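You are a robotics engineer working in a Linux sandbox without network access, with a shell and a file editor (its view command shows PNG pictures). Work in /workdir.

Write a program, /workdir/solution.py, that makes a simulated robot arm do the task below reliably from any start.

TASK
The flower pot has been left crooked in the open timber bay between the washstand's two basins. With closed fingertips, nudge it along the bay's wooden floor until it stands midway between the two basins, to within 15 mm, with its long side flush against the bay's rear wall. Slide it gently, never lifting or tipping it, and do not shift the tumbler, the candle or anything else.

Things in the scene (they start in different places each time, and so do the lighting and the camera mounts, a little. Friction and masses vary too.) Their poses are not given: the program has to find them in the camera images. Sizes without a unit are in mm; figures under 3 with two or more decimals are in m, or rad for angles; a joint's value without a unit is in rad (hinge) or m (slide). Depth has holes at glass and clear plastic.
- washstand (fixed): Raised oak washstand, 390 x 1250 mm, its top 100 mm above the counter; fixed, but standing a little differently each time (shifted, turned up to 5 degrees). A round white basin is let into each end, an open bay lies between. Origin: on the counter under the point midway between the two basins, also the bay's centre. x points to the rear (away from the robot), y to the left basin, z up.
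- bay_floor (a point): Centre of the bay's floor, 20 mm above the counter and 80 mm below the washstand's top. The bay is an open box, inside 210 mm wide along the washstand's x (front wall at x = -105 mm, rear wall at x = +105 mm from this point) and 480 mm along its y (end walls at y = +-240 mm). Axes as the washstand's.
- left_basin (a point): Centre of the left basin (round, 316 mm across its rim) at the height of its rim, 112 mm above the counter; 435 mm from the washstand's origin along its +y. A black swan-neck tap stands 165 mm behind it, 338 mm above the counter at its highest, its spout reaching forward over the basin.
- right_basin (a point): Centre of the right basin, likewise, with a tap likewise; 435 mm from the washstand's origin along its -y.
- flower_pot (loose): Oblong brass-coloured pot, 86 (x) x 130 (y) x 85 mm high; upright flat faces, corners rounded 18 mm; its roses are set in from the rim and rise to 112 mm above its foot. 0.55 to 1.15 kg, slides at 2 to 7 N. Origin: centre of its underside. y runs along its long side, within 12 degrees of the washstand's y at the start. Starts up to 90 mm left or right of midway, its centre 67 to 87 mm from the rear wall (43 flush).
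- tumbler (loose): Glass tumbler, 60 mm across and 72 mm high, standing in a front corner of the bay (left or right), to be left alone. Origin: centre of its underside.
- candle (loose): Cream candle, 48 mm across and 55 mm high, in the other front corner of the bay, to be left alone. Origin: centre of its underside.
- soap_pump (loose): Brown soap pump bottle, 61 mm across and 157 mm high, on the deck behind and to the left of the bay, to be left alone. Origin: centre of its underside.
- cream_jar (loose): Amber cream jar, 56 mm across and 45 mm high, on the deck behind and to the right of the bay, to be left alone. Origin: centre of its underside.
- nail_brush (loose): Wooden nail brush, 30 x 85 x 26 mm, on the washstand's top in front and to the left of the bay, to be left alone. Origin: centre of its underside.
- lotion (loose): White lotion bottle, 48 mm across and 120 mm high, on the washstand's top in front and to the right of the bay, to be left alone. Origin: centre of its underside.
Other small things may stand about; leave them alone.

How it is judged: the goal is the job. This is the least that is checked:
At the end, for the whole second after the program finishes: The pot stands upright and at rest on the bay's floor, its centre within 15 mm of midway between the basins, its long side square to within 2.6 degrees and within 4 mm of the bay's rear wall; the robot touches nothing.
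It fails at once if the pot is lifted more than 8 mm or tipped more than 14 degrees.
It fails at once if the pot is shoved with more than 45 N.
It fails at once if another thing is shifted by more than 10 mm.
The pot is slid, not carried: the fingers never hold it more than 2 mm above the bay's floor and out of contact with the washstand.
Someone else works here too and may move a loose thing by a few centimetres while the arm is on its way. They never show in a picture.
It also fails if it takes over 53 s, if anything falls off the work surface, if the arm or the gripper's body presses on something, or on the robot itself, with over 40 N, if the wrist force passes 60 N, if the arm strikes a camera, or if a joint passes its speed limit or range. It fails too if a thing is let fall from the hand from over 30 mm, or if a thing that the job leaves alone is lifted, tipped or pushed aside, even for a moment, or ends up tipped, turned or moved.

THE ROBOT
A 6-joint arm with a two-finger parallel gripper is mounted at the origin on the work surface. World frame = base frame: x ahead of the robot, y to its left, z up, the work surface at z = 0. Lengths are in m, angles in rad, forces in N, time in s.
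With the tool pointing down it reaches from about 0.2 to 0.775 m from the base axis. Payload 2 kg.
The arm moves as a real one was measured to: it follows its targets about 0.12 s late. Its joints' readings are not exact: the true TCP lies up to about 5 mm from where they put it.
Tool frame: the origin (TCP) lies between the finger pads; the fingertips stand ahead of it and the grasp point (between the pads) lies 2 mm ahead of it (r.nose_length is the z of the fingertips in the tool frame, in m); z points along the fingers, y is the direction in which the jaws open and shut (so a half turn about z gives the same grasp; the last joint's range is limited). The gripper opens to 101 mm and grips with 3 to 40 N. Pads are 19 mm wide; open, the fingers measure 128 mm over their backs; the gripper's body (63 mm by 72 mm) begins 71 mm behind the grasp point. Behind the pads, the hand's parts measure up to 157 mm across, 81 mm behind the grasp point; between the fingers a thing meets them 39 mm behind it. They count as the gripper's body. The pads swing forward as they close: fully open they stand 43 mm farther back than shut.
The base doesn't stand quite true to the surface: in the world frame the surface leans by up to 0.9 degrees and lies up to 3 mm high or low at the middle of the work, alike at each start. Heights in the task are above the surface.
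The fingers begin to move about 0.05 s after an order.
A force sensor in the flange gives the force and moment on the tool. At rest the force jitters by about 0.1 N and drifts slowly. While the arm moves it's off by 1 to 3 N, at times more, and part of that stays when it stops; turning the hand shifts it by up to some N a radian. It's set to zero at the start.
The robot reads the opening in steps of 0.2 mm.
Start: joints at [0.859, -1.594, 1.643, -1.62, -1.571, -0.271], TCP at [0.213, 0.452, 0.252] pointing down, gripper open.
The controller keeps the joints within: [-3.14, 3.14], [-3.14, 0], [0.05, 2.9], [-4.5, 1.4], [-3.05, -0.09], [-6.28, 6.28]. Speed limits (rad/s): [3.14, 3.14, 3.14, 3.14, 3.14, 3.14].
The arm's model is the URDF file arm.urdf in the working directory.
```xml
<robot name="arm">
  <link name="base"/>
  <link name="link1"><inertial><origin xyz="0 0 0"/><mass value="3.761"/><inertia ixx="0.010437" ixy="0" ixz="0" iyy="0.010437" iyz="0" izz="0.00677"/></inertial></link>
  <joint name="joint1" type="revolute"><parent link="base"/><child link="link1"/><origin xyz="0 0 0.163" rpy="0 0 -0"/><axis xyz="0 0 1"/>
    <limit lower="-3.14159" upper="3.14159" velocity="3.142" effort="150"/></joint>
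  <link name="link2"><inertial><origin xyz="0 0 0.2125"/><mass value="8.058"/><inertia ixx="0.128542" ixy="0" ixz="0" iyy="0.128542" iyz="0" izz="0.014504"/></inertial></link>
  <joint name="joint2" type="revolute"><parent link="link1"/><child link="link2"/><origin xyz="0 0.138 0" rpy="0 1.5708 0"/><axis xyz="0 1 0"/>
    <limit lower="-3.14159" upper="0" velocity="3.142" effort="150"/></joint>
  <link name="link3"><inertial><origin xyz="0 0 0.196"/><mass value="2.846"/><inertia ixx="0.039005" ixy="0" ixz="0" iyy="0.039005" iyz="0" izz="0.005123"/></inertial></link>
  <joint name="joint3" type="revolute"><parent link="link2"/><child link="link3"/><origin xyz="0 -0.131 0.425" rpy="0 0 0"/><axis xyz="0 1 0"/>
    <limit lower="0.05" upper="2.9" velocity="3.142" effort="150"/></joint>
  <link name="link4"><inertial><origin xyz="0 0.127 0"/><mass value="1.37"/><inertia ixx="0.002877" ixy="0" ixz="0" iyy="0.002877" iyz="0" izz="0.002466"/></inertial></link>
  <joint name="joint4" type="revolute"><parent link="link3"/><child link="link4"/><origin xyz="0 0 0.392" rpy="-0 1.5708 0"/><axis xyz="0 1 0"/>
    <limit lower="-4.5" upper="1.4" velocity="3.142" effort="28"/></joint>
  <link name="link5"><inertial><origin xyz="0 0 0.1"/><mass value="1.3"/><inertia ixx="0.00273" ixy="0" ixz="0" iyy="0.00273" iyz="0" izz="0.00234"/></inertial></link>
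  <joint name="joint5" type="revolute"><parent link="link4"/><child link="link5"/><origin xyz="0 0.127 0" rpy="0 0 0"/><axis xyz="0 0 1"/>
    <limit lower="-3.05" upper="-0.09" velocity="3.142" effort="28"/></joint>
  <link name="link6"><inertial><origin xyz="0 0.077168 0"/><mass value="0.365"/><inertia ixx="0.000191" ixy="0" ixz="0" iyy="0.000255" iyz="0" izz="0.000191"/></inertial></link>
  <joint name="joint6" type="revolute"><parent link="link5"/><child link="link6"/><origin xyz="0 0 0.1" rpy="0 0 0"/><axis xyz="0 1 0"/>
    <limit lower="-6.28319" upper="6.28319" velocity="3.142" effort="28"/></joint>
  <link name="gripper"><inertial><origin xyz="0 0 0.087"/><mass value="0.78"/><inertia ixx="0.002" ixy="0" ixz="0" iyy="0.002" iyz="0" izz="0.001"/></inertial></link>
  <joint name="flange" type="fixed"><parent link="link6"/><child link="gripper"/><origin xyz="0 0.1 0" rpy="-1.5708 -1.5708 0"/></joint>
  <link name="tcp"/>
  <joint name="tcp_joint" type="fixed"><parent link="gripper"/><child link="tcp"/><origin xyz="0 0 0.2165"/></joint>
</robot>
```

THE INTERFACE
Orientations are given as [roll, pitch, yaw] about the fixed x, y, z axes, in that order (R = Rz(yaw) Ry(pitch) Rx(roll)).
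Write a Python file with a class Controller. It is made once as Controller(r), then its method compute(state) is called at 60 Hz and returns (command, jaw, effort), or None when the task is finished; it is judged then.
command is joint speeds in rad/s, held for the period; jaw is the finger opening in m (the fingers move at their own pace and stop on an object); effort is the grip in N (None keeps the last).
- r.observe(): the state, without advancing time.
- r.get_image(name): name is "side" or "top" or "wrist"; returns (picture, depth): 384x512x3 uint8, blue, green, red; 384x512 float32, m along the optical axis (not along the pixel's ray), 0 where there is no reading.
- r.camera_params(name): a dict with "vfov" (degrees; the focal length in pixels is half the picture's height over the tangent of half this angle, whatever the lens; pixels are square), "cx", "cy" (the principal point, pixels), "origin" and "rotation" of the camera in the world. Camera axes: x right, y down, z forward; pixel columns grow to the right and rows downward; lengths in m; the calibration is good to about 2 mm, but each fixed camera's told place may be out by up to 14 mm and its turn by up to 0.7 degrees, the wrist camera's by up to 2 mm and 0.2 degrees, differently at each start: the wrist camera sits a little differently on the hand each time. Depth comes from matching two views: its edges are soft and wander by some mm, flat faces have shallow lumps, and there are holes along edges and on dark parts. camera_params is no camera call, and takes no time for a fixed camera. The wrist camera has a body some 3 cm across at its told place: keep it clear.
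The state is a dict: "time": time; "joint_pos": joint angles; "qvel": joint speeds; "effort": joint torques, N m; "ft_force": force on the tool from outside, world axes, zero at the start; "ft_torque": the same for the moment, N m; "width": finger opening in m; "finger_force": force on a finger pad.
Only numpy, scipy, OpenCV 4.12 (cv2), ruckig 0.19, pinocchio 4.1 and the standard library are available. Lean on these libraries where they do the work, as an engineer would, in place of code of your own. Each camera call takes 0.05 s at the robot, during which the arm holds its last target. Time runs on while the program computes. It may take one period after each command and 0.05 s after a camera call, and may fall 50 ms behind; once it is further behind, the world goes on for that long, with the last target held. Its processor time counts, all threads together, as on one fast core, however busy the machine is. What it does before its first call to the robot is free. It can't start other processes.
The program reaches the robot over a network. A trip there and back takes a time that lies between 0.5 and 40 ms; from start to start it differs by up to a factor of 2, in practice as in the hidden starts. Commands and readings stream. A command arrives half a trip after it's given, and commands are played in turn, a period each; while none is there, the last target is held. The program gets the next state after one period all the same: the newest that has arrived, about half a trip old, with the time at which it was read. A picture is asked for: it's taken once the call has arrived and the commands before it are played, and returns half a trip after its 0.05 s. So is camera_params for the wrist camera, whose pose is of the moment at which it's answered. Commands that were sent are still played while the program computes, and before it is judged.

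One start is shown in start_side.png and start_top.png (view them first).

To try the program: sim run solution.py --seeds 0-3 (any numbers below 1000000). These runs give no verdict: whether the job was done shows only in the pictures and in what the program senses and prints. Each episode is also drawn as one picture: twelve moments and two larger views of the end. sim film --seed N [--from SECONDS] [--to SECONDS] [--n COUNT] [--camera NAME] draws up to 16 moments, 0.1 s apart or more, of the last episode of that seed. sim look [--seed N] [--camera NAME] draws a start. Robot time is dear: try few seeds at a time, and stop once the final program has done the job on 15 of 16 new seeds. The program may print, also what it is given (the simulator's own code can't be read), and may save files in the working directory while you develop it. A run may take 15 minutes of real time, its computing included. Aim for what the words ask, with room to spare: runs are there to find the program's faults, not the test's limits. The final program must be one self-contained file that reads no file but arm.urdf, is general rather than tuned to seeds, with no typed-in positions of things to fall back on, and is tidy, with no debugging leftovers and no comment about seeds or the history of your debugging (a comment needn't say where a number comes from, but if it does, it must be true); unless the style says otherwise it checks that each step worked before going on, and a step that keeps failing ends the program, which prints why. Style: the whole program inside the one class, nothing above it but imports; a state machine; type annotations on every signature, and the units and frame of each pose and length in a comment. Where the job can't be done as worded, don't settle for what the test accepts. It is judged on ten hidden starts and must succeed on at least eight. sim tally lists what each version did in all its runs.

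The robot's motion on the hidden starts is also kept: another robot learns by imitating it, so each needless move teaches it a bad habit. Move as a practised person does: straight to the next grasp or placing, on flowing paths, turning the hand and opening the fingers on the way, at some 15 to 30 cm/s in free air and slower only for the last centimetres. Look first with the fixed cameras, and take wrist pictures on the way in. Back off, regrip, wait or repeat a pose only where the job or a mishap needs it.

View /workdir/start_side.png

View /workdir/start_top.png

```bash
cd /workdir; ls -la; sim --help; cat arm.urdf | head -5; nproc; python3 -V
```

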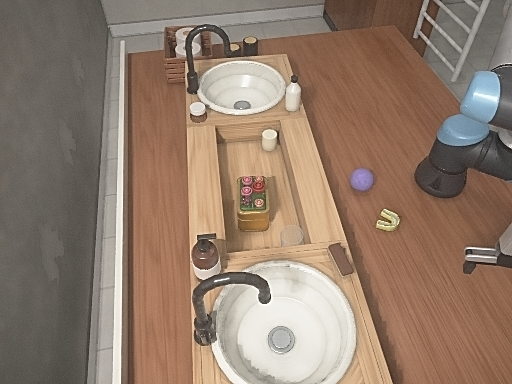

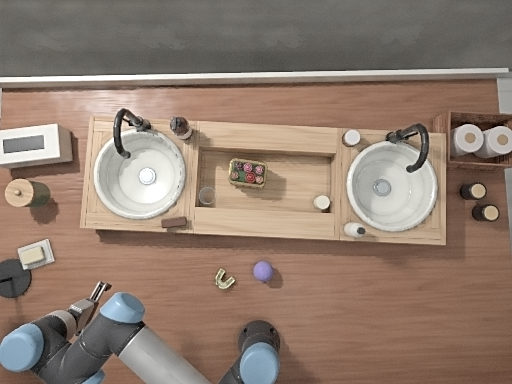

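```text
total 572
drwxr-xr-x  3 agent agent   4096 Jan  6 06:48 .
drwxr-xr-x 23 root  root    4096 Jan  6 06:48 ..
-rw-r--r--  1 agent agent   2854 Jan  1  1970 arm.urdf
drwxr-xr-x  2 agent agent   4096 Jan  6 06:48 pics
-rw-r--r--  1 agent agent 294413 Jan  1  1970 start_side.png
-rw-r--r--  1 agent agent 270970 Jan  1  1970 start_top.png
usage: sim [-h] {run,look,film,tally} ...

positional arguments:
  {run,look,film,tally}

options:
  -h, --help            show this help message and exit
<robot name="arm">
  <link name="base"/>
  <link name="link1"><inertial><origin xyz="0 0 0"/><mass value="3.761"/><inertia ixx="0.010437" ixy="0" ixz="0" iyy="0.010437" iyz="0" izz="0.00677"/></inertial></link>
  <joint name="joint1" type="revolute"><parent link="base"/><child link="link1"/><origin xyz="0 0 0.163" rpy="0 0 -0"/><axis xyz="0 0 1"/>
    <limit lower="-3.14159" upper="3.14159" velocity="3.142" effort="150"/></joint>
4
Python 3.13.15
```

```bash
cd /workdir; sim run --help; sim look --help; sim film --help; mkdir -p dev; cat > dev/grab.py <<'E'
import numpy as np, pickle, time, os
class Controller:
    def __init__(s, r):
        s.r=r
    def compute(s, st):
        r=s.r
        d={'st':st,'nose':r.nose_length}
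        for n in ('top','side','wrist'):
            d[n]=(r.get_image(n), r.camera_params(n))
            print(n, d[n][1])
        print(st, r.nose_length, [a for a in dir(r) if a[0]!='_'])
        k=len([f for f in os.listdir('/workdir/dev') if f.startswith('g_')])
        pickle.dump(d,open(f'/workdir/dev/g_{k}_{os.getpid()}.pkl','wb'))
        return None
E
sim run dev/grab.py --seeds 0-3; ls dev pics
```

```text
usage: sim run [-h] [--seeds SEEDS] [--film] program

positional arguments:
  program

options:
  -h, --help     show this help message and exit
  --seeds SEEDS
  --film
usage: sim look [-h] [--seed SEED] [--camera CAMERA]

options:
  -h, --help       show this help message and exit
  --seed SEED
  --camera CAMERA
usage: sim film [-h] [--seed SEED] [--from START] [--to STOP] [--n N]
                [--camera CAMERA]

options:
  -h, --help       show this help message and exit
  --seed SEED
  --from START
  --to STOP
  --n N
  --camera CAMERA
seed 0: ran (1.46 s)
  peaks (forces smoothed over 0.04 s; joint_speed as a share of its limit): {'wrist_N': 0.02, 'joint_speed': 0.0}
  printed:
    top {'vfov': 58.30254923204331, 'cx': 254.366966454989, 'cy': 186.66795860528921, 'origin': array([0.48028008, 0.01485762, 1.26753764]), 'rotation': array([-3.05869114, -0.00766373, -1.58377749])}
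    side {'vfov': 49.446606663149225, 'cx': 259.57300964469385, 'cy': 185.45999756990227, 'origin': array([0.7278413 , 0.73684707, 0.94597505]), 'rotation': array([-2.42803907, -0.03101615,  2.96735709])}
    wrist {'vfov': 61.25738919627692, 'cx': 255.4400199269588, 'cy': 186.71817559633527, 'origin': array([0.23075301, 0.53748482, 0.40779423]), 'rotation': array([ 2.75204947e+00, -4.12218927e-04, -4.40990888e-01])}
    {'time': 0.0, 'joint_pos': array([ 0.858696, -1.5939  ,  1.6434  , -1.6203  , -1.5708  , -0.271308]), 'qvel': array([ 0.00160139, -0.00063752, -0.00304353, -0.00098115, -0.00232907,
           -0.00057852]), 'effort': array([-2.93392755e-01, -2.10701197e+01, -2.25309890e+01, -2.41405452e+00,
           -9.59609337e-03,  1.98784369e-03]), 'ft_force': array([0., 0., 0.]), 'ft_torque': array([-4.06850435e-05, -5.72451560e-04,  3.46281902e-04]), 'finger_force': 0.0, 'width': 0.100812} 0.017 ['Unreachable', 'camera_params', 'get_image', 'nose_length', 'observe']
seed 1: ran (1.46 s)
  peaks (forces smoothed over 0.04 s; joint_speed as a share of its limit): {'wrist_N': 0.02, 'joint_speed': 0.0}
  printed:
    top {'vfov': 58.30254923204331, 'cx': 254.366966454989, 'cy': 186.66795860528921, 'origin': array([0.45304998, 0.0285424 , 1.28247365]), 'rotation': array([-3.04885453e+00,  1.78064268e-03, -1.59067226e+00])}
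    side {'vfov': 49.446606663149225, 'cx': 259.57300964469385, 'cy': 185.45999756990227, 'origin': array([0.72780725, 0.75043995, 0.9612718 ]), 'rotation': array([-2.42982883e+00,  1.57866304e-03,  2.92690508e+00])}
    wrist {'vfov': 61.25738919627692, 'cx': 255.4400199269588, 'cy': 186.71817559633527, 'origin': array([0.2307517 , 0.53748589, 0.40779587]), 'rotation': array([ 2.75204947e+00, -4.12218927e-04, -4.40990888e-01])}
    {'time': 0.0, 'joint_pos': array([ 0.858696, -1.5939  ,  1.6434  , -1.6203  , -1.5708  , -0.271296]), 'qvel': array([-3.30248157e-04,  7.24152124e-04, -2.63154596e-03,  6.51511368e-05,
            3.04608794e-03,  1.85876668e-03]), 'effort': array([-2.92324382e-01, -2.10765802e+01, -2.25285506e+01, -2.41332287e+00,
           -4.15190125e-03,  4.60506587e-03]), 'ft_force': array([0., 0., 0.]), 'ft_torque': array([0.00663504, 0.0044231 , 0.00250016]), 'finger_force': 0.0, 'width': 0.100812} 0.017 ['Unreachable', 'camera_params', 'get_image', 'nose_length', 'observe']
seed 2: ran (1.46 s)
  peaks (forces smoothed over 0.04 s; joint_speed as a share of its limit): {'wrist_N': 0.02, 'joint_speed': 0.0}
  printed:
    top {'vfov': 58.30254923204331, 'cx': 254.366966454989, 'cy': 186.66795860528921, 'origin': array([0.47165437, 0.04175972, 1.29642633]), 'rotation': array([-3.05021162, -0.02945498, -1.55722519])}
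    side {'vfov': 49.446606663149225, 'cx': 259.57300964469385, 'cy': 185.45999756990227, 'origin': array([0.72655966, 0.75944384, 0.98440359]), 'rotation': array([-2.43909986, -0.00830168,  2.98397391])}
    wrist {'vfov': 61.25738919627692, 'cx': 255.4400199269588, 'cy': 186.71817559633527, 'origin': array([0.23075073, 0.53748348, 0.40779917]), 'rotation': array([ 2.75204947e+00, -4.12218927e-04, -4.40990888e-01])}
    {'time': 0.0, 'joint_pos': array([ 0.858708, -1.5939  ,  1.6434  , -1.6203  , -1.5708  , -0.271296]), 'qvel': array([-0.00067858, -0.00101985,  0.00153007,  0.00118924,  0.0016926 ,
           -0.00263246]), 'effort': array([-2.93375056e-01, -2.10809230e+01, -2.25311815e+01, -2.41415273e+00,
           -9.14905216e-03, -3.53171144e-03]), 'ft_force': array([0., 0., 0.]), 'ft_torque': array([-0.00010186,  0.00096393,  0.00072689]), 'finger_force': 0.0, 'width': 0.100812} 0.017 ['Unreachable', 'camera_params', 'get_image', 'nose_length', 'observe']
seed 3: ran (1.46 s)
  peaks (forces smoothed over 0.04 s; joint_speed as a share of its limit): {'wrist_N': 0.02, 'joint_speed': 0.0}
  printed:
    top {'vfov': 58.30254923204331, 'cx': 254.366966454989, 'cy': 186.66795860528921, 'origin': array([0.48374407, 0.02545455, 1.29561175]), 'rotation': array([-3.08294226e+00, -2.34504536e-03, -1.54712075e+00])}
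    side {'vfov': 49.446606663149225, 'cx': 259.57300964469385, 'cy': 185.45999756990227, 'origin': array([0.70726065, 0.76839834, 0.95048412]), 'rotation': array([-2.39256456, -0.01209012,  2.96661396])}
    wrist {'vfov': 61.25738919627692, 'cx': 255.4400199269588, 'cy': 186.71817559633527, 'origin': array([0.23075257, 0.53748455, 0.4077952 ]), 'rotation': array([ 2.75204947e+00, -4.12218927e-04, -4.40990888e-01])}
    {'time': 0.0, 'joint_pos': array([ 0.858696, -1.5939  ,  1.6434  , -1.6203  , -1.5708  , -0.271296]), 'qvel': array([-1.13859993e-03,  1.62739956e-03,  5.94558505e-05,  1.74527698e-03,
           -5.51771946e-04, -1.97648932e-03]), 'effort': array([-2.97498542e-01, -2.10882193e+01, -2.25322915e+01, -2.40862546e+00,
           -6.82419415e-03, -6.89358120e-04]), 'ft_force': array([0., 0., 0.]), 'ft_torque': array([-0.0052234 ,  0.00081813,  0.00398193]), 'finger_force': 0.0, 'width': 0.100812} 0.017 ['Unreachable', 'camera_params', 'get_image', 'nose_length', 'observe']
4 run
dev:
g_0_930.pkl
g_1_932.pkl
g_2_928.pkl
g_3_929.pkl
grab.py

pics:
```

```bash
cd /workdir; cat > dev/v.py <<'E'
import pickle,glob,numpy as np,cv2
from scipy.spatial.transform import Rotation as Ro
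def cloud(im):
    (pic,d),p=im
    f=192/np.tan(np.radians(p['vfov'])/2)
    v,u=np.mgrid[:384,:512]
    P=np.stack([(u-p['cx'])/f*d,(v-p['cy'])/f*d,d],-1)
    return P@Ro.from_euler('xyz',p['rotation']).as_matrix().T+p['origin']
if __name__=='__main__':
  rows=[]
  for f in sorted(glob.glob('dev/g_*pkl')):
    d=pickle.load(open(f,'rb'))
    P=cloud(d['top']); z=P[...,2]
    c=cv2.applyColorMap(np.clip((z+0.02)/0.17*255,0,255).astype(np.uint8),cv2.COLORMAP_TURBO); c[d['top'][0][1]==0]=0
    rows.append(np.hstack([cv2.resize(x[80:280,60:460],None,fx=2,fy=2,interpolation=cv2.INTER_NEAREST) for x in (d['top'][0][0],c)]))
  cv2.imwrite('dev/a.png',np.vstack(rows))
  rows=[]
  for n in ('side','wrist'):
    P=cloud(d[n]); z=P[...,2]
    c=cv2.applyColorMap(np.clip((z+0.02)/0.17*255,0,255).astype(np.uint8),cv2.COLORMAP_TURBO); c[d[n][0][1]==0]=0
    rows.append(np.hstack([d[n][0][0],c]))
  cv2.imwrite('dev/b.png',np.vstack(rows))
E
python3 dev/v.py
```

View /workdir/dev/a.png

View /workdir/dev/b.png

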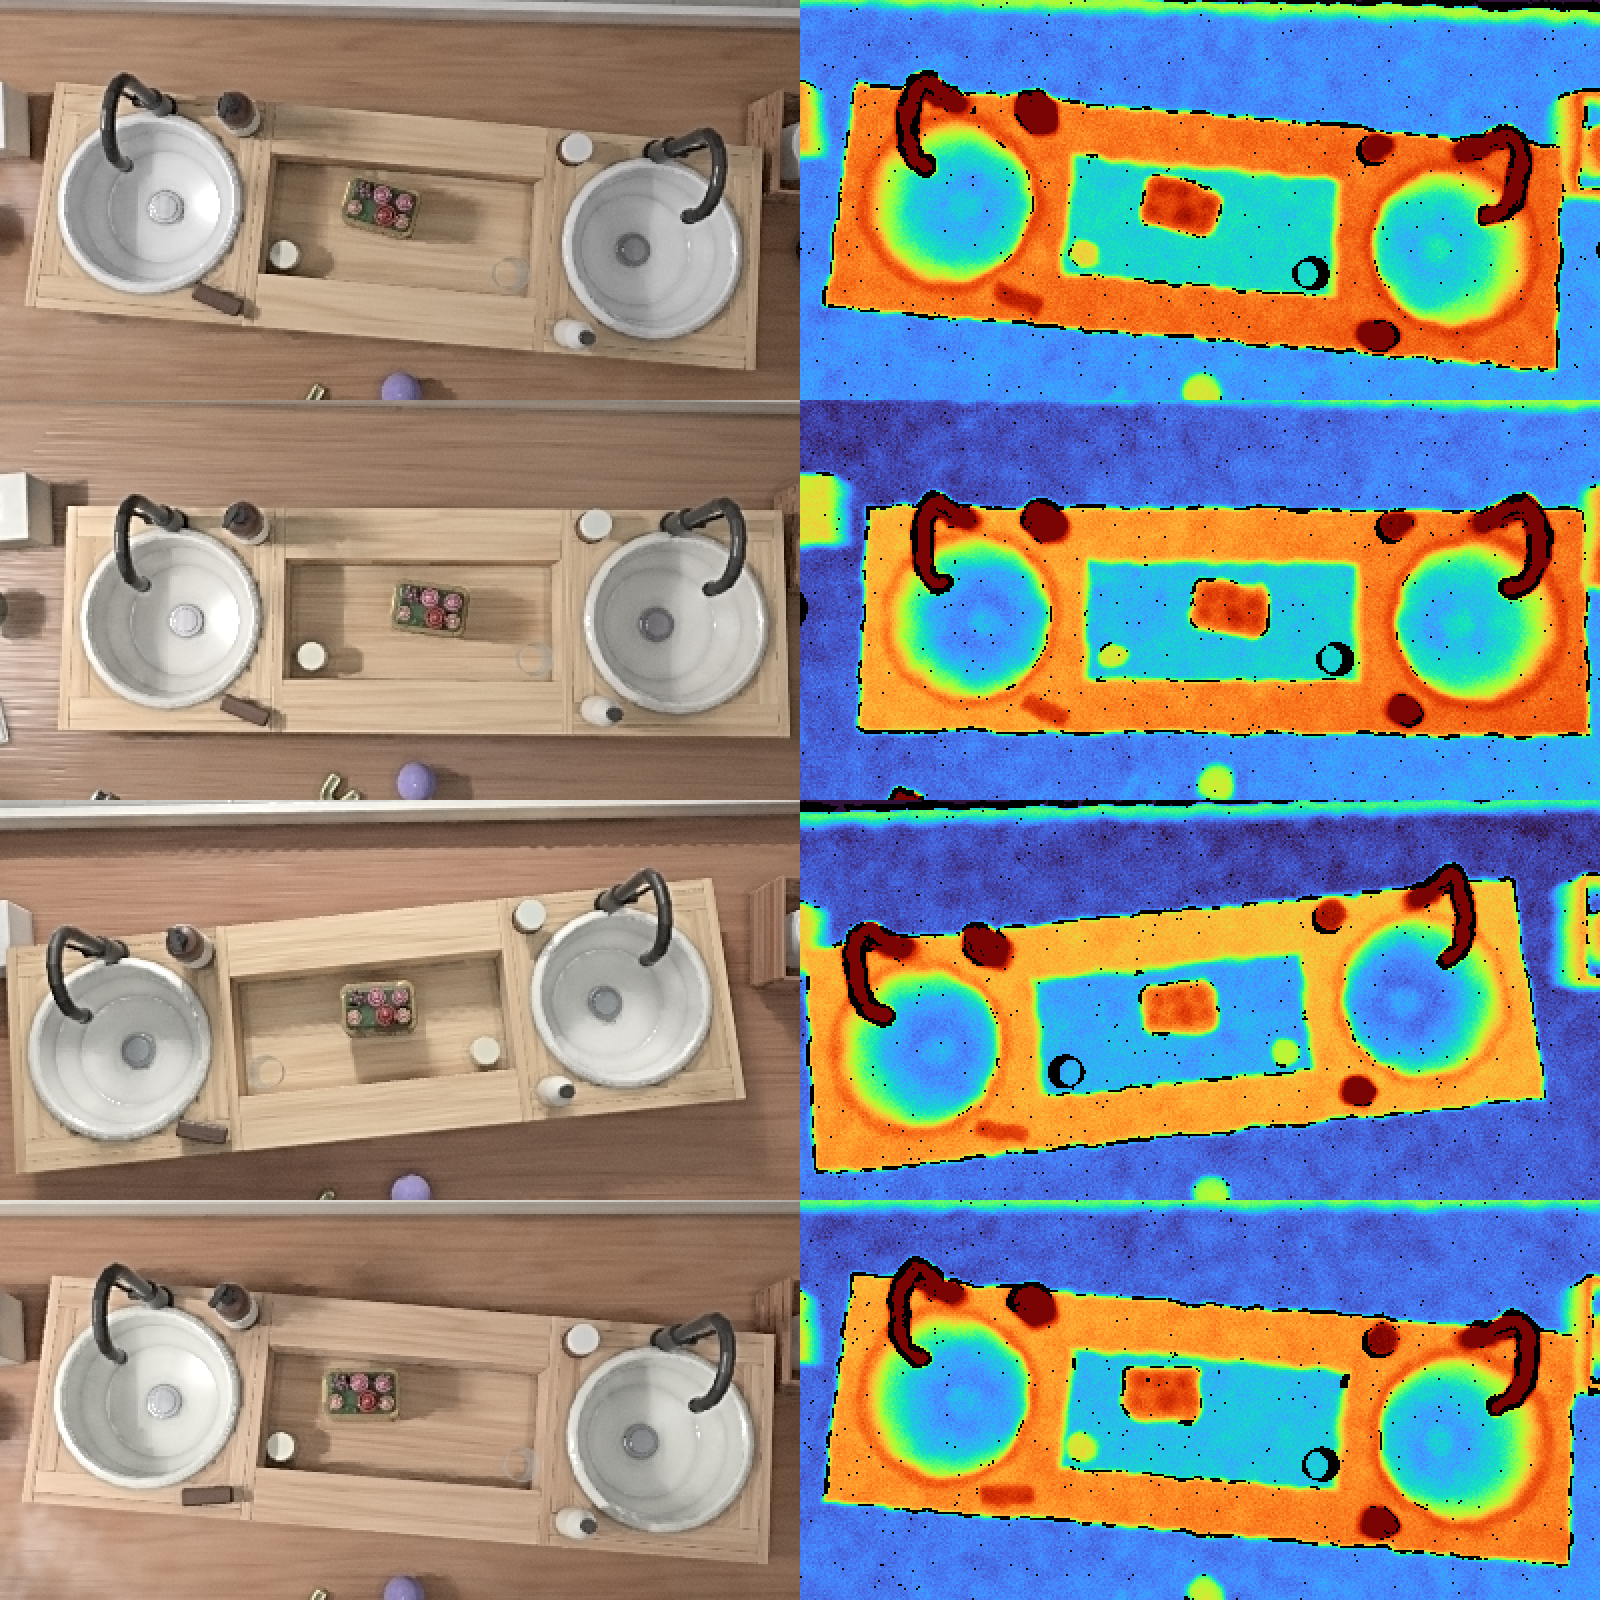

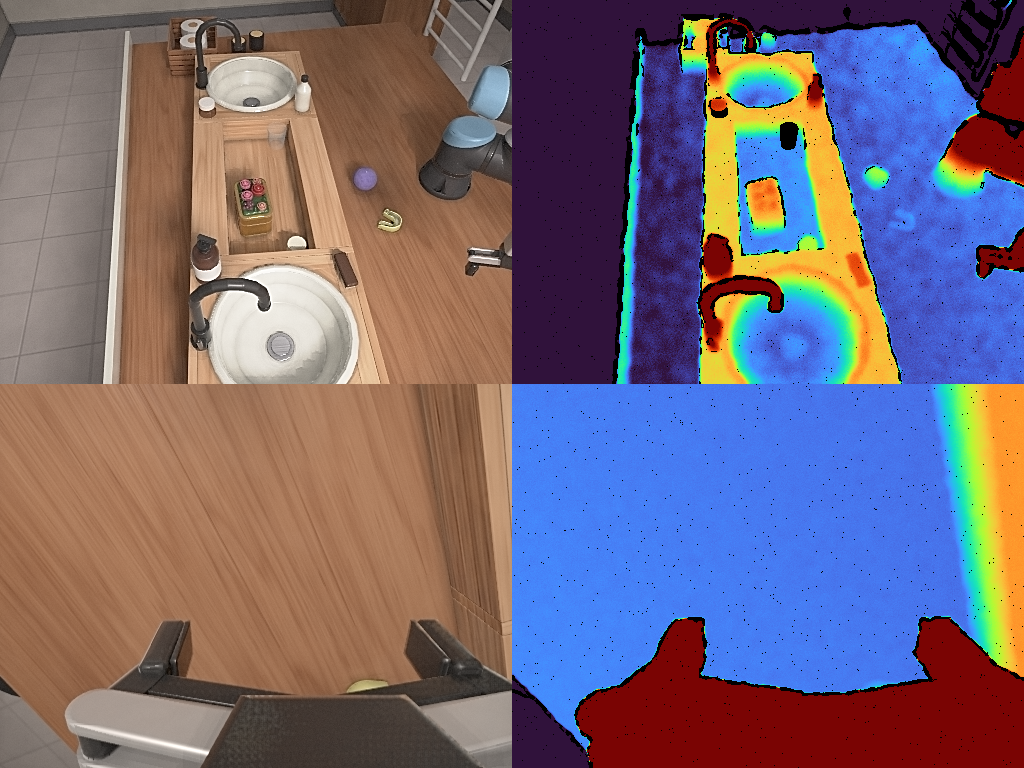

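```bash
cd /workdir; cat > dev/ex.py <<'E'
import numpy as np, pickle, time, os, cv2, pinocchio as pin
from scipy.spatial.transform import Rotation as Ro
class Controller:
    def __init__(s, r):
        s.m=pin.buildModelFromUrdf('arm.urdf'); s.d=s.m.createData(); s.f=s.m.getFrameId('tcp')
        s.r=r; s.log=[]; s.pics=[]; s.g=s.run()
    def fk(s,q):
        pin.framesForwardKinematics(s.m,s.d,q); return s.d.oMf[s.f].homogeneous.copy()
    def pic(s,n):
        a=s.r.observe(); im=s.r.get_image(n); b=s.r.observe(); p=s.r.camera_params(n); c=s.r.observe()
        s.pics.append((n,im,p,a,b,c,len(s.log))); print(n,a['time'],b['time'],c['time'])
    def move(s,p,yaw,lean,T,pics=()):
        a=s.x.copy(); b=np.r_[p,yaw,lean]; N=int(T*60)
        for i in range(1,N+1):
            u=i/N; s.x=a+(b-a)*(3*u*u-2*u**3)
            R=Ro.from_euler('ZY',[s.x[3],-s.x[4]]).as_matrix()@s.R0
            q=s.q.copy()
            for _ in range(3):
                M=s.fk(q); J=pin.computeFrameJacobian(s.m,s.d,q,s.f,pin.LOCAL_WORLD_ALIGNED)
                q+=np.linalg.solve(J,np.r_[s.x[:3]-M[:3,3],pin.log3(R@M[:3,:3].T)])
            v=(q-s.q)*60; s.q=q
            yield v
            if i in [int(k*N) for k in pics]: s.pic('wrist')
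    def run(s):
        s.q=s.st['joint_pos'].copy(); M=s.fk(s.q); p=s.r.camera_params('wrist')
        C=np.eye(4); C[:3,:3]=Ro.from_euler('xyz',p['rotation']).as_matrix(); C[:3,3]=p['origin']
        print(M.round(4), (np.linalg.inv(M)@C).round(4))
        t=(np.linalg.inv(M)@C)[:3,3]; sg=np.sign(t[0]); d=M[:3,0]*sg; yaw=np.arctan2(d[1],d[0])
        s.R0=Ro.from_euler('z',-yaw).as_matrix()@M[:3,:3]; s.x=np.r_[M[:3,3],yaw,0]
        s.pic('top')
        yield from s.move([0.62,0.19,0.25],-np.pi/2,0.2,2.5,(0.6,))
        yield from s.move([0.62,0.19,0.25],-np.pi/2,0.2,0.5)
        for n in('wrist','side','top'): s.pic(n)
        yield from s.move([0.62,0.19,0.17],-np.pi/2,0.2,0.7)
        yield from s.move([0.62,0.19,0.17],-np.pi/2,0.2,0.4)
        s.pic('wrist')
        yield from s.move([0.55,0.02,0.19],0,0.2,1.5,(0.5,))
        yield from s.move([0.55,0.02,0.19],0,0.2,0.5)
        for n in('wrist','side','top'): s.pic(n)
        yield from s.move([0.6,0.45,0.55],0,0.0,2.2)
        yield from s.move([0.6,0.45,0.55],0,0.0,0.4)
        s.pic('side')
        yield from s.move([0.6,0.45,0.55],-np.pi/2,0.0,1.2)
        yield from s.move([0.6,0.45,0.55],-np.pi/2,0.0,0.4)
        s.pic('side'); print(s.r.nose_length)
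    def compute(s, st):
        s.st=st
        v=next(s.g,None)
        if v is None:
            pickle.dump((s.log,s.pics),open('/workdir/dev/ex.pkl','wb')); return None
        s.log.append((st,s.q.copy()))
        return v,0.0,20
E
sed -i 's/\[0.6,0.45,0.55\]/[0.55,0.22,0.5]/' dev/ex.py
sim run dev/ex.py --seeds 0
cat > dev/v2.py <<'E'
import sys; sys.path.insert(0,'dev')
from v import *
log,pics=pickle.load(open('dev/ex.pkl','rb'))
rows=[]
for n,im,p,*_ in pics:
    if n!='wrist': continue
    z=cloud((im,p))[...,2]
    c=cv2.applyColorMap(np.clip((z+0.02)/0.17*255,0,255).astype(np.uint8),cv2.COLORMAP_TURBO); c[im[1]==0]=0
    rows.append(np.vstack([im[0],c]))
cv2.imwrite('dev/a.png',np.hstack(rows[:4]))
o=[im[0] for n,im,*_ in pics[1:] if n!='wrist']
cv2.imwrite('dev/b.png',np.vstack([np.hstack(o[:3]),np.hstack(o[3:])]))
E
python3 dev/v2.py
```

View /workdir/dev/a.png

View /workdir/dev/b.png

```text
seed 0: ran (12.28 s, 0.05 s of it while the program computed)
  peaks (forces smoothed over 0.04 s; joint_speed as a share of its limit): {'wrist_N': 1.84, 'joint_speed': 0.61}
  printed:
    [[ 0.4267  0.9044  0.      0.2133]
     [ 0.9044 -0.4267 -0.      0.4522]
     [-0.      0.     -1.      0.252 ]
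     [ 0.      0.      0.      1.    ]] [[-2.000e-04 -9.251e-01 -3.798e-01  8.460e-02]
     [ 1.000e+00 -3.000e-04  3.000e-04 -2.060e-02]
     [-4.000e-04 -3.798e-01  9.251e-01 -1.558e-01]
     [ 0.000e+00  0.000e+00  0.000e+00  1.000e+00]]
    top 0.0 0.05 0.05
    wrist 1.55 1.6083 1.6083
    wrist 3.1083 3.1583 3.1583
    side 3.1583 3.2167 3.2167
    top 3.2167 3.2667 3.2667
    wrist 4.3667 4.4167 4.4167
    wrist 5.1667 5.225 5.225
    wrist 6.475 6.525 6.525
    side 6.525 6.5833 6.5833
    top 6.5833 6.6333 6.6333
    side 9.2333 9.2833 9.2833
    side 10.8833 10.9333 10.9333
    0.017
seed 0 drawn, picture: /workdir/pics/film_5_0.png
1 run
```

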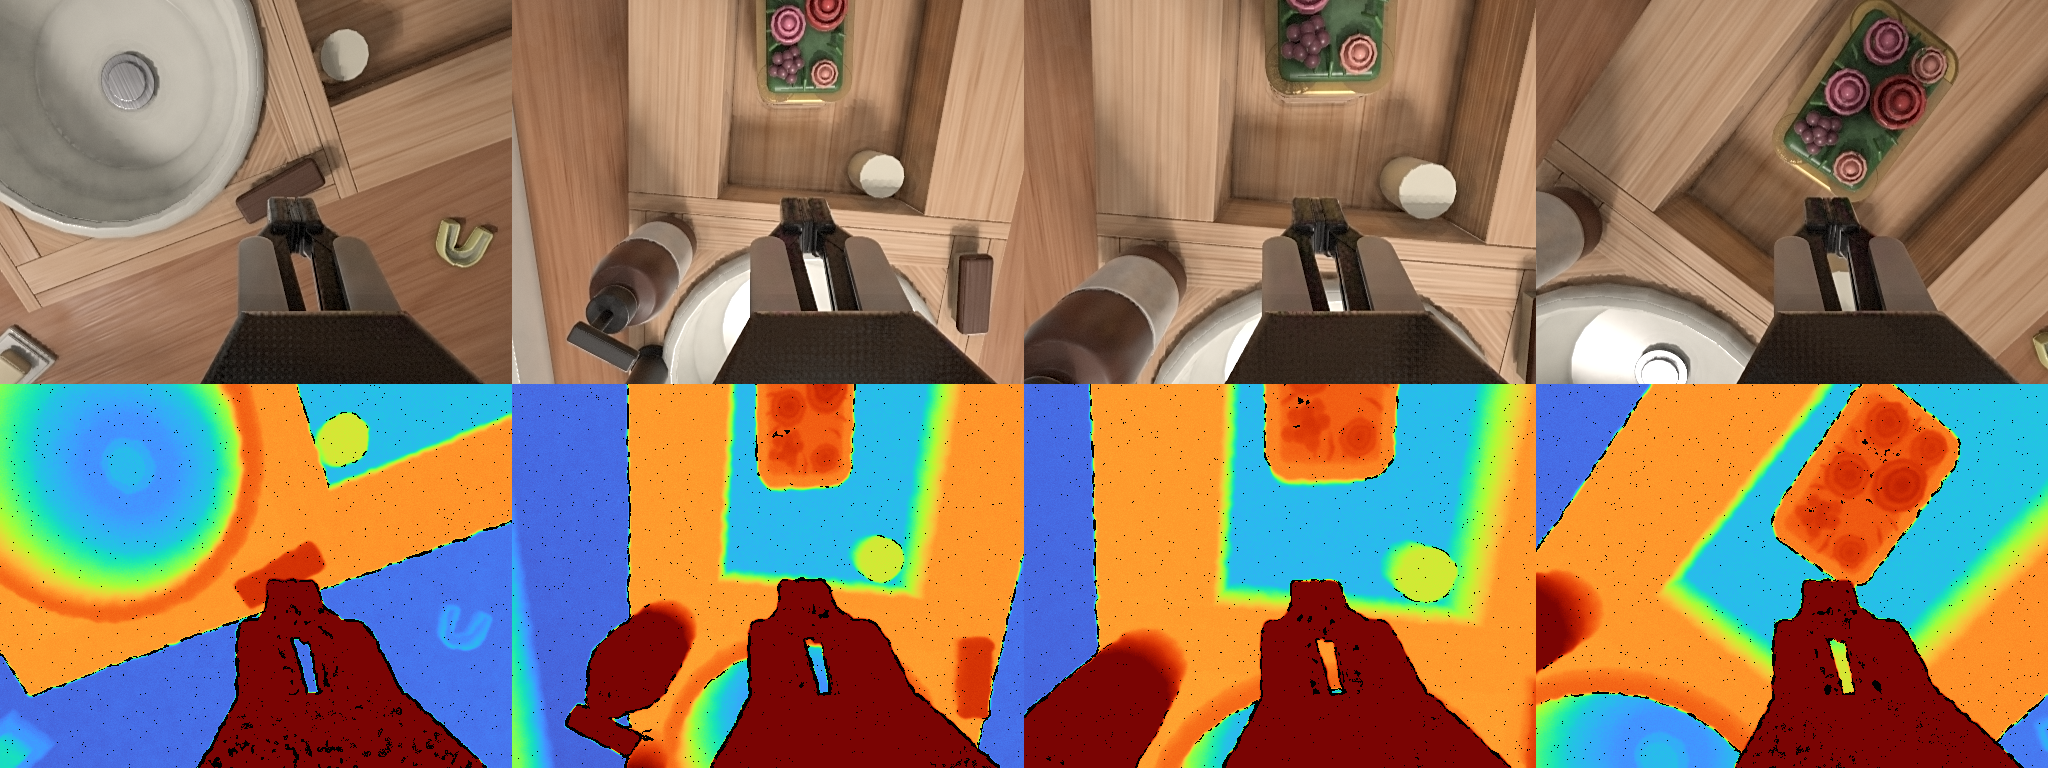

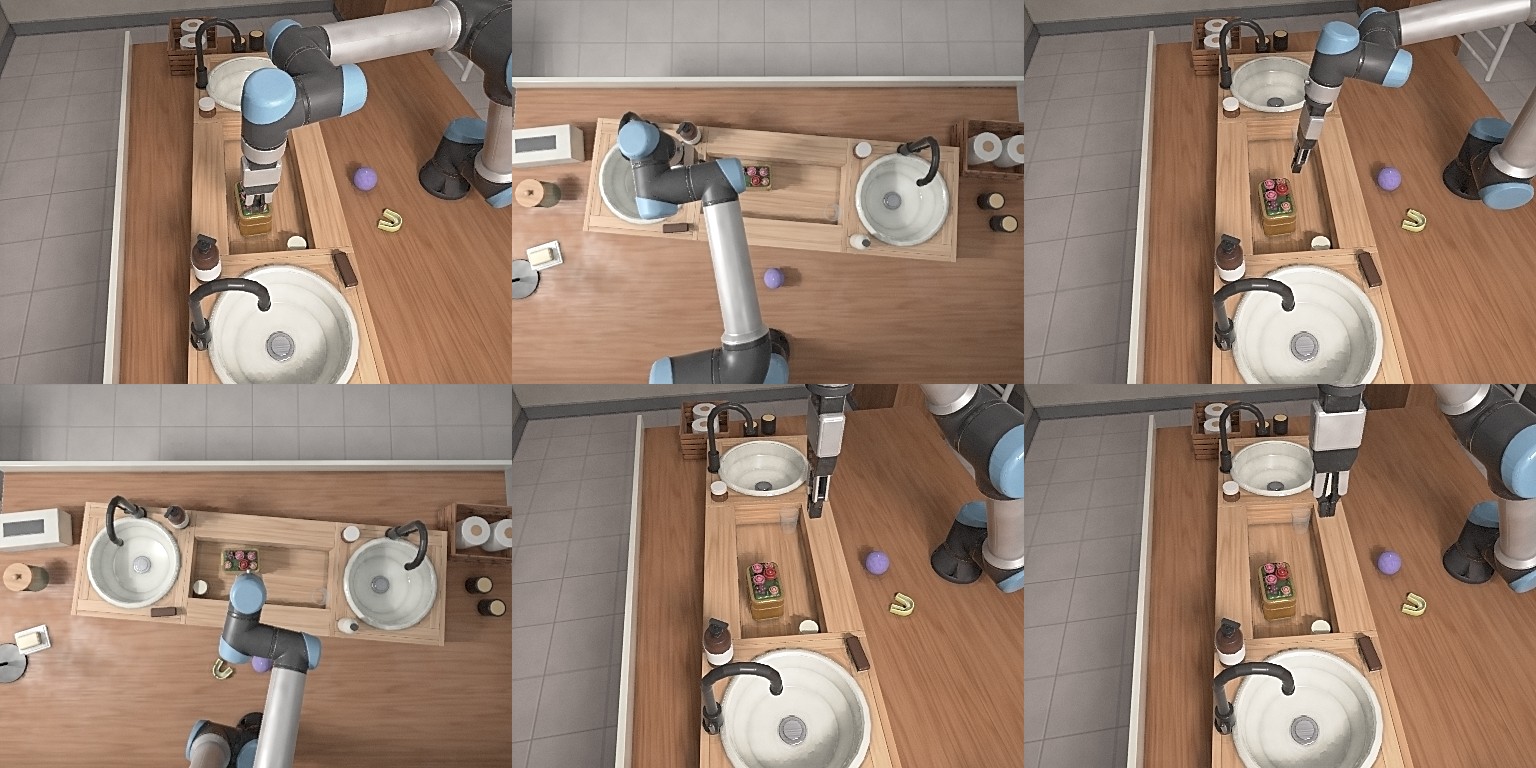

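```bash
cd /workdir; cat > dev/v3.py <<'E'
import sys; sys.path.insert(0,'dev')
from v import *
from ex import Controller
np.set_printoptions(precision=4,suppress=True,linewidth=160)
c=Controller(None)
log,pics=pickle.load(open('dev/ex.pkl','rb'))
for n,im,p,a,b,cc,k in pics:
    if n!='wrist': continue
    C=np.eye(4); C[:3,:3]=Ro.from_euler('xyz',p['rotation']).as_matrix(); C[:3,3]=p['origin']
    print(k,[ (np.linalg.inv(c.fk(s['joint_pos']))@C)[:3,3] for s in (a,b,cc)])
n,im,p,a,b,cc,k=pics[2]
M=c.fk(b['joint_pos']); P=cloud((im,p))[im[1]>0]; P=(P-M[:3,3])@M[:3,:3]; P=P[(P[:,2]<0.04)&(abs(P[:,1])<.06)&(abs(P[:,0])<.06)]*1000
print('width',b['width'])
for z in range(24,-110,-4):
    Q=P[(P[:,2]<z)&(P[:,2]>=z-4)]
    if len(Q)>5: print(z,len(Q),'x',np.percentile(Q[:,0],[10,50,95]).round(1),'y',np.percentile(Q[:,1],[1,99]).round(1))
for st,q in log[::12]:
    print(round(st['time'],3),c.fk(q)[:3,3],((c.fk(st['joint_pos'])[:3,3]-c.fk(q)[:3,3])*1000).round(1),st['ft_force'].round(2),round(st['width'],4))
o=[cv2.resize(pics[i][1][0][0:160,260:360],None,fx=6,fy=6,interpolation=cv2.INTER_CUBIC) for i in(-2,-1)]
cv2.imwrite('dev/b.png',np.hstack(o))
E
python3 dev/v3.py
```

View /workdir/dev/b.png

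```text
90 [array([ 0.1007, -0.0128, -0.1543]), array([ 0.0846, -0.0206, -0.1558]), array([ 0.0846, -0.0206, -0.1558])]
180 [array([ 0.0846, -0.0206, -0.1558]), array([ 0.0846, -0.0206, -0.1558]), array([ 0.0846, -0.0206, -0.1558])]
246 [array([ 0.0846, -0.0206, -0.1558]), array([ 0.0846, -0.0206, -0.1558]), array([ 0.0846, -0.0206, -0.1558])]
291 [array([ 0.0882, -0.0164, -0.1562]), array([ 0.0846, -0.0206, -0.1558]), array([ 0.0846, -0.0206, -0.1558])]
366 [array([ 0.0846, -0.0206, -0.1558]), array([ 0.0846, -0.0206, -0.1558]), array([ 0.0846, -0.0206, -0.1558])]
width -0.0
24 21 x [-20.1   4.1   5. ] y [-29.   25.8]
20 32 x [-6.2  5.1  6.7] y [-19.5  17.7]
16 46 x [-7.   7.3  8.5] y [-16.2  46.7]
12 107 x [-7.1  8.3  9.2] y [-15.   27.9]
8 188 x [5.3 8.2 9.2] y [-14.3  26.8]
4 177 x [3.8 8.  9. ] y [-18.4  26.3]
0 181 x [5.2 8.  8.8] y [-14.5  34.2]
-4 187 x [-3.1  8.   8.8] y [-29.5  42.2]
-8 218 x [1.6 8.1 9.1] y [-17.6  17.1]
-12 590 x [-6.9  4.   8.7] y [-15.9  19.6]
-16 587 x [-4.3  4.5  7.8] y [-21.8  26.3]
-20 325 x [-3.3  4.1  5. ] y [-17.8  29.7]
-24 264 x [-1.7  4.4  6.1] y [-26.9  37. ]
-28 306 x [1.4 4.7 8.4] y [-27.6  32.4]
-32 486 x [2.6 7.8 9. ] y [-27.8  28.4]
-36 587 x [3.2 8.  9.1] y [-27.3  31.5]
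-40 623 x [3.3 8.2 9.1] y [-27.3  26.9]
-44 687 x [3.4 8.1 9. ] y [-27.3  30.9]
-48 742 x [3.5 8.  9. ] y [-27.1  28.7]
-52 819 x [3.8 8.  9. ] y [-26.4  29.6]
-56 911 x [3.6 8.  8.9] y [-26.6  27.5]
-60 942 x [3.7 8.  9. ] y [-26.2  27.8]
-64 1008 x [3.9 8.2 9.1] y [-26.   27.3]
-68 978 x [4.8 8.3 9.2] y [-25.9  26.5]
-72 619 x [7.7 8.7 9.7] y [-26.5  28.5]
-76 575 x [ 9.9 11.5 12.4] y [-28.5  33. ]
-80 1808 x [11.5 12.2 13. ] y [-26.8  26.7]
-84 2053 x [11.6 12.3 13.1] y [-27.4  28.4]
-88 2597 x [11.5 12.3 13.2] y [-28.7  29.8]
-92 3057 x [11.5 12.2 13.1] y [-30.   30.9]
-96 3585 x [11.5 12.2 13.2] y [-31.5  31.3]
-100 2514 x [11.6 12.3 13.3] y [-32.3  32.2]
0.0 [0.2134 0.4522 0.252 ] [-0.1  0.   0. ] [0. 0. 0.] 0.1008
0.25 [0.222  0.4466 0.2519] [-6.5  4.2  0. ] [-0.46  0.24 -0.22] 0.09
0.45 [0.2434 0.4328 0.2518] [-14.5   9.4   0. ] [0.43 0.31 0.65] 0.0642
0.65 [0.2753 0.4122 0.2517] [-21.   13.7   0.1] [0.86 1.07 0.18] 0.0324
0.85 [0.3152 0.3865 0.2515] [-25.8  16.9   0.2] [ 3.02 -2.31  0.43] 0.0069
1.05 [0.3604 0.3574 0.2513] [-29.1  19.1   0.2] [ 3.92 -2.54  0.43] -0.0
1.25 [0.4085 0.3263 0.251 ] [-30.8  20.3   0.2] [ 4.51 -4.54  0.51] -0.0
1.45 [0.4571 0.295  0.2508] [-31.   20.3   0.2] [ 5.04 -8.09  0.46] -0.0
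1.708 [0.5036 0.2651 0.2506] [-25.2  16.4   0.1] [ 4.5  -8.19  0.64] -0.0
1.908 [0.5455 0.2381 0.2504] [-26.3  17.2   0.3] [  4.51 -11.19   1.03] -0.0
2.108 [0.5803 0.2156 0.2502] [-21.7  14.2   0.2] [  2.8  -11.67   1.23] -0.0
2.308 [0.6055 0.1993 0.2501] [-15.4  10.1   0.1] [  1.79 -12.01   2.1 ] -0.0
2.508 [0.6187 0.1909 0.25  ] [-7.5  4.9 -0.1] [  0.21 -13.81   0.61] -0.0
2.708 [0.62 0.19 0.25] [-0.6  0.3 -0.1] [  0.26 -13.21   0.95] -0.0
2.908 [0.62 0.19 0.25] [-0.  0. -0.] [  0.15 -13.6    1.28] -0.0
3.108 [0.62   0.19   0.2499] [0.  0.  0.1] [  0.35 -12.76   1.3 ] -0.0
3.467 [0.62   0.19   0.2318] [ 0.2  0.  13.6] [ -0.19 -12.81   2.16] -0.0
3.667 [0.62   0.19   0.1987] [ 0.2  0.  21.3] [  0.07 -13.34   1.48] -0.0
3.867 [0.62   0.19   0.1731] [ 0.   0.  14.9] [  0.76 -13.14   0.56] -0.0
4.067 [0.62 0.19 0.17] [-0.1 -0.   1.2] [  0.34 -13.02   1.8 ] -0.0
4.267 [0.62 0.19 0.17] [-0. -0.  0.] [  0.53 -13.13   1.45] -0.0
4.517 [0.6188 0.1871 0.1703] [ 1.1  2.7 -0.3] [  0.51 -12.95   1.14] -0.0
4.717 [0.612  0.1705 0.1723] [ 4.8 11.5 -1.5] [  1.01 -12.86   1.3 ] -0.0
4.917 [0.6008 0.1434 0.1755] [ 7.5 17.9 -2.1] [  3.06 -11.85   1.64] -0.0
5.117 [0.5873 0.1107 0.1793] [ 8.9 21.1 -2.4] [  2.6  -11.07   0.66] -0.0
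5.375 [0.5735 0.0771 0.1833] [ 8.3 20.  -2.3] [ 4.98 -8.39  1.11] -0.0
5.575 [0.5614 0.0476 0.1867] [ 7.6 18.3 -2.2] [ 4.9  -7.63  1.76] -0.0
5.775 [0.5529 0.027  0.1892] [ 5.1 12.3 -1.5] [ 5.53 -7.18  1.62] -0.0
5.975 [0.55 0.02 0.19] [ 1.5  3.3 -0.3] [ 5.42 -5.66  1.93] -0.0
6.175 [0.55 0.02 0.19] [0.1 0.1 0. ] [ 5.34 -4.62  1.18] -0.0
6.375 [0.55 0.02 0.19] [ 0.  0. -0.] [ 5.81 -4.4   0.57] -0.0
6.733 [0.55   0.0216 0.1925] [-0.1 -1.5 -2.4] [ 5.69 -4.95  1.04] -0.0
6.933 [0.55   0.0312 0.2074] [ -0.1  -6.7 -10.5] [ 5.29 -5.13  1.22] -0.0
7.133 [0.55   0.0479 0.2333] [  0.  -11.1 -17.3] [ 4.66 -4.99  1.3 ] -0.0
7.333 [0.55   0.0698 0.2673] [  0.1 -14.4 -22.3] [ 5.51 -5.42  0.31] -0.0
7.533 [0.55   0.0952 0.3066] [  0.3 -16.5 -25.5] [ 5.47 -4.43  0.28] -0.0
7.733 [0.55   0.1223 0.3485] [  0.3 -17.4 -26.9] [ 4.85 -3.97  0.8 ] -0.0
7.933 [0.55   0.1492 0.3902] [  0.4 -17.2 -26.5] [ 5.23 -3.19  1.06] -0.0
8.133 [0.55   0.1741 0.4289] [  0.4 -15.8 -24.2] [ 4.96 -5.49 -0.23] -0.0
8.333 [0.55   0.1953 0.4617] [  0.4 -13.2 -20.2] [ 5.62 -6.62  0.73] -0.0
8.533 [0.55   0.2109 0.4859] [  0.4  -9.5 -14.4] [ 5.36 -3.91 -0.4 ] -0.0
8.733 [0.55   0.2192 0.4987] [ 0.4 -4.7 -7. ] [ 6.31 -4.6   0.51] -0.0
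8.933 [0.55 0.22 0.5 ] [ 0.2 -0.4 -0.6] [ 4.56 -4.98 -0.18] -0.0
9.133 [0.55 0.22 0.5 ] [ 0.  -0.  -0.1] [ 4.97 -5.2  -0.25] -0.0
9.383 [0.55 0.22 0.5 ] [ 0.  0. -0.] [ 5.37 -5.01 -0.45] -0.0
9.583 [0.55 0.22 0.5 ] [-0.  0. -0.] [ 5.62 -5.91 -0.17] -0.0
9.783 [0.55 0.22 0.5 ] [0. 0. 0.] [ 5.37 -7.75 -0.44] -0.0
9.983 [0.55 0.22 0.5 ] [-0.  0.  0.] [ 3.67 -9.24 -1.07] -0.0
10.183 [0.55 0.22 0.5 ] [ 0. -0. -0.] [  2.81 -11.31  -0.53] -0.0
10.383 [0.55 0.22 0.5 ] [-0.  0. -0.] [  0.98 -13.1   -0.7 ] -0.0
10.583 [0.55 0.22 0.5 ] [-0.  0.  0.] [  0.51 -13.54  -0.11] -0.0
10.783 [0.55 0.22 0.5 ] [ 0. -0. -0.] [  0.34 -13.81  -0.  ] -0.0
```

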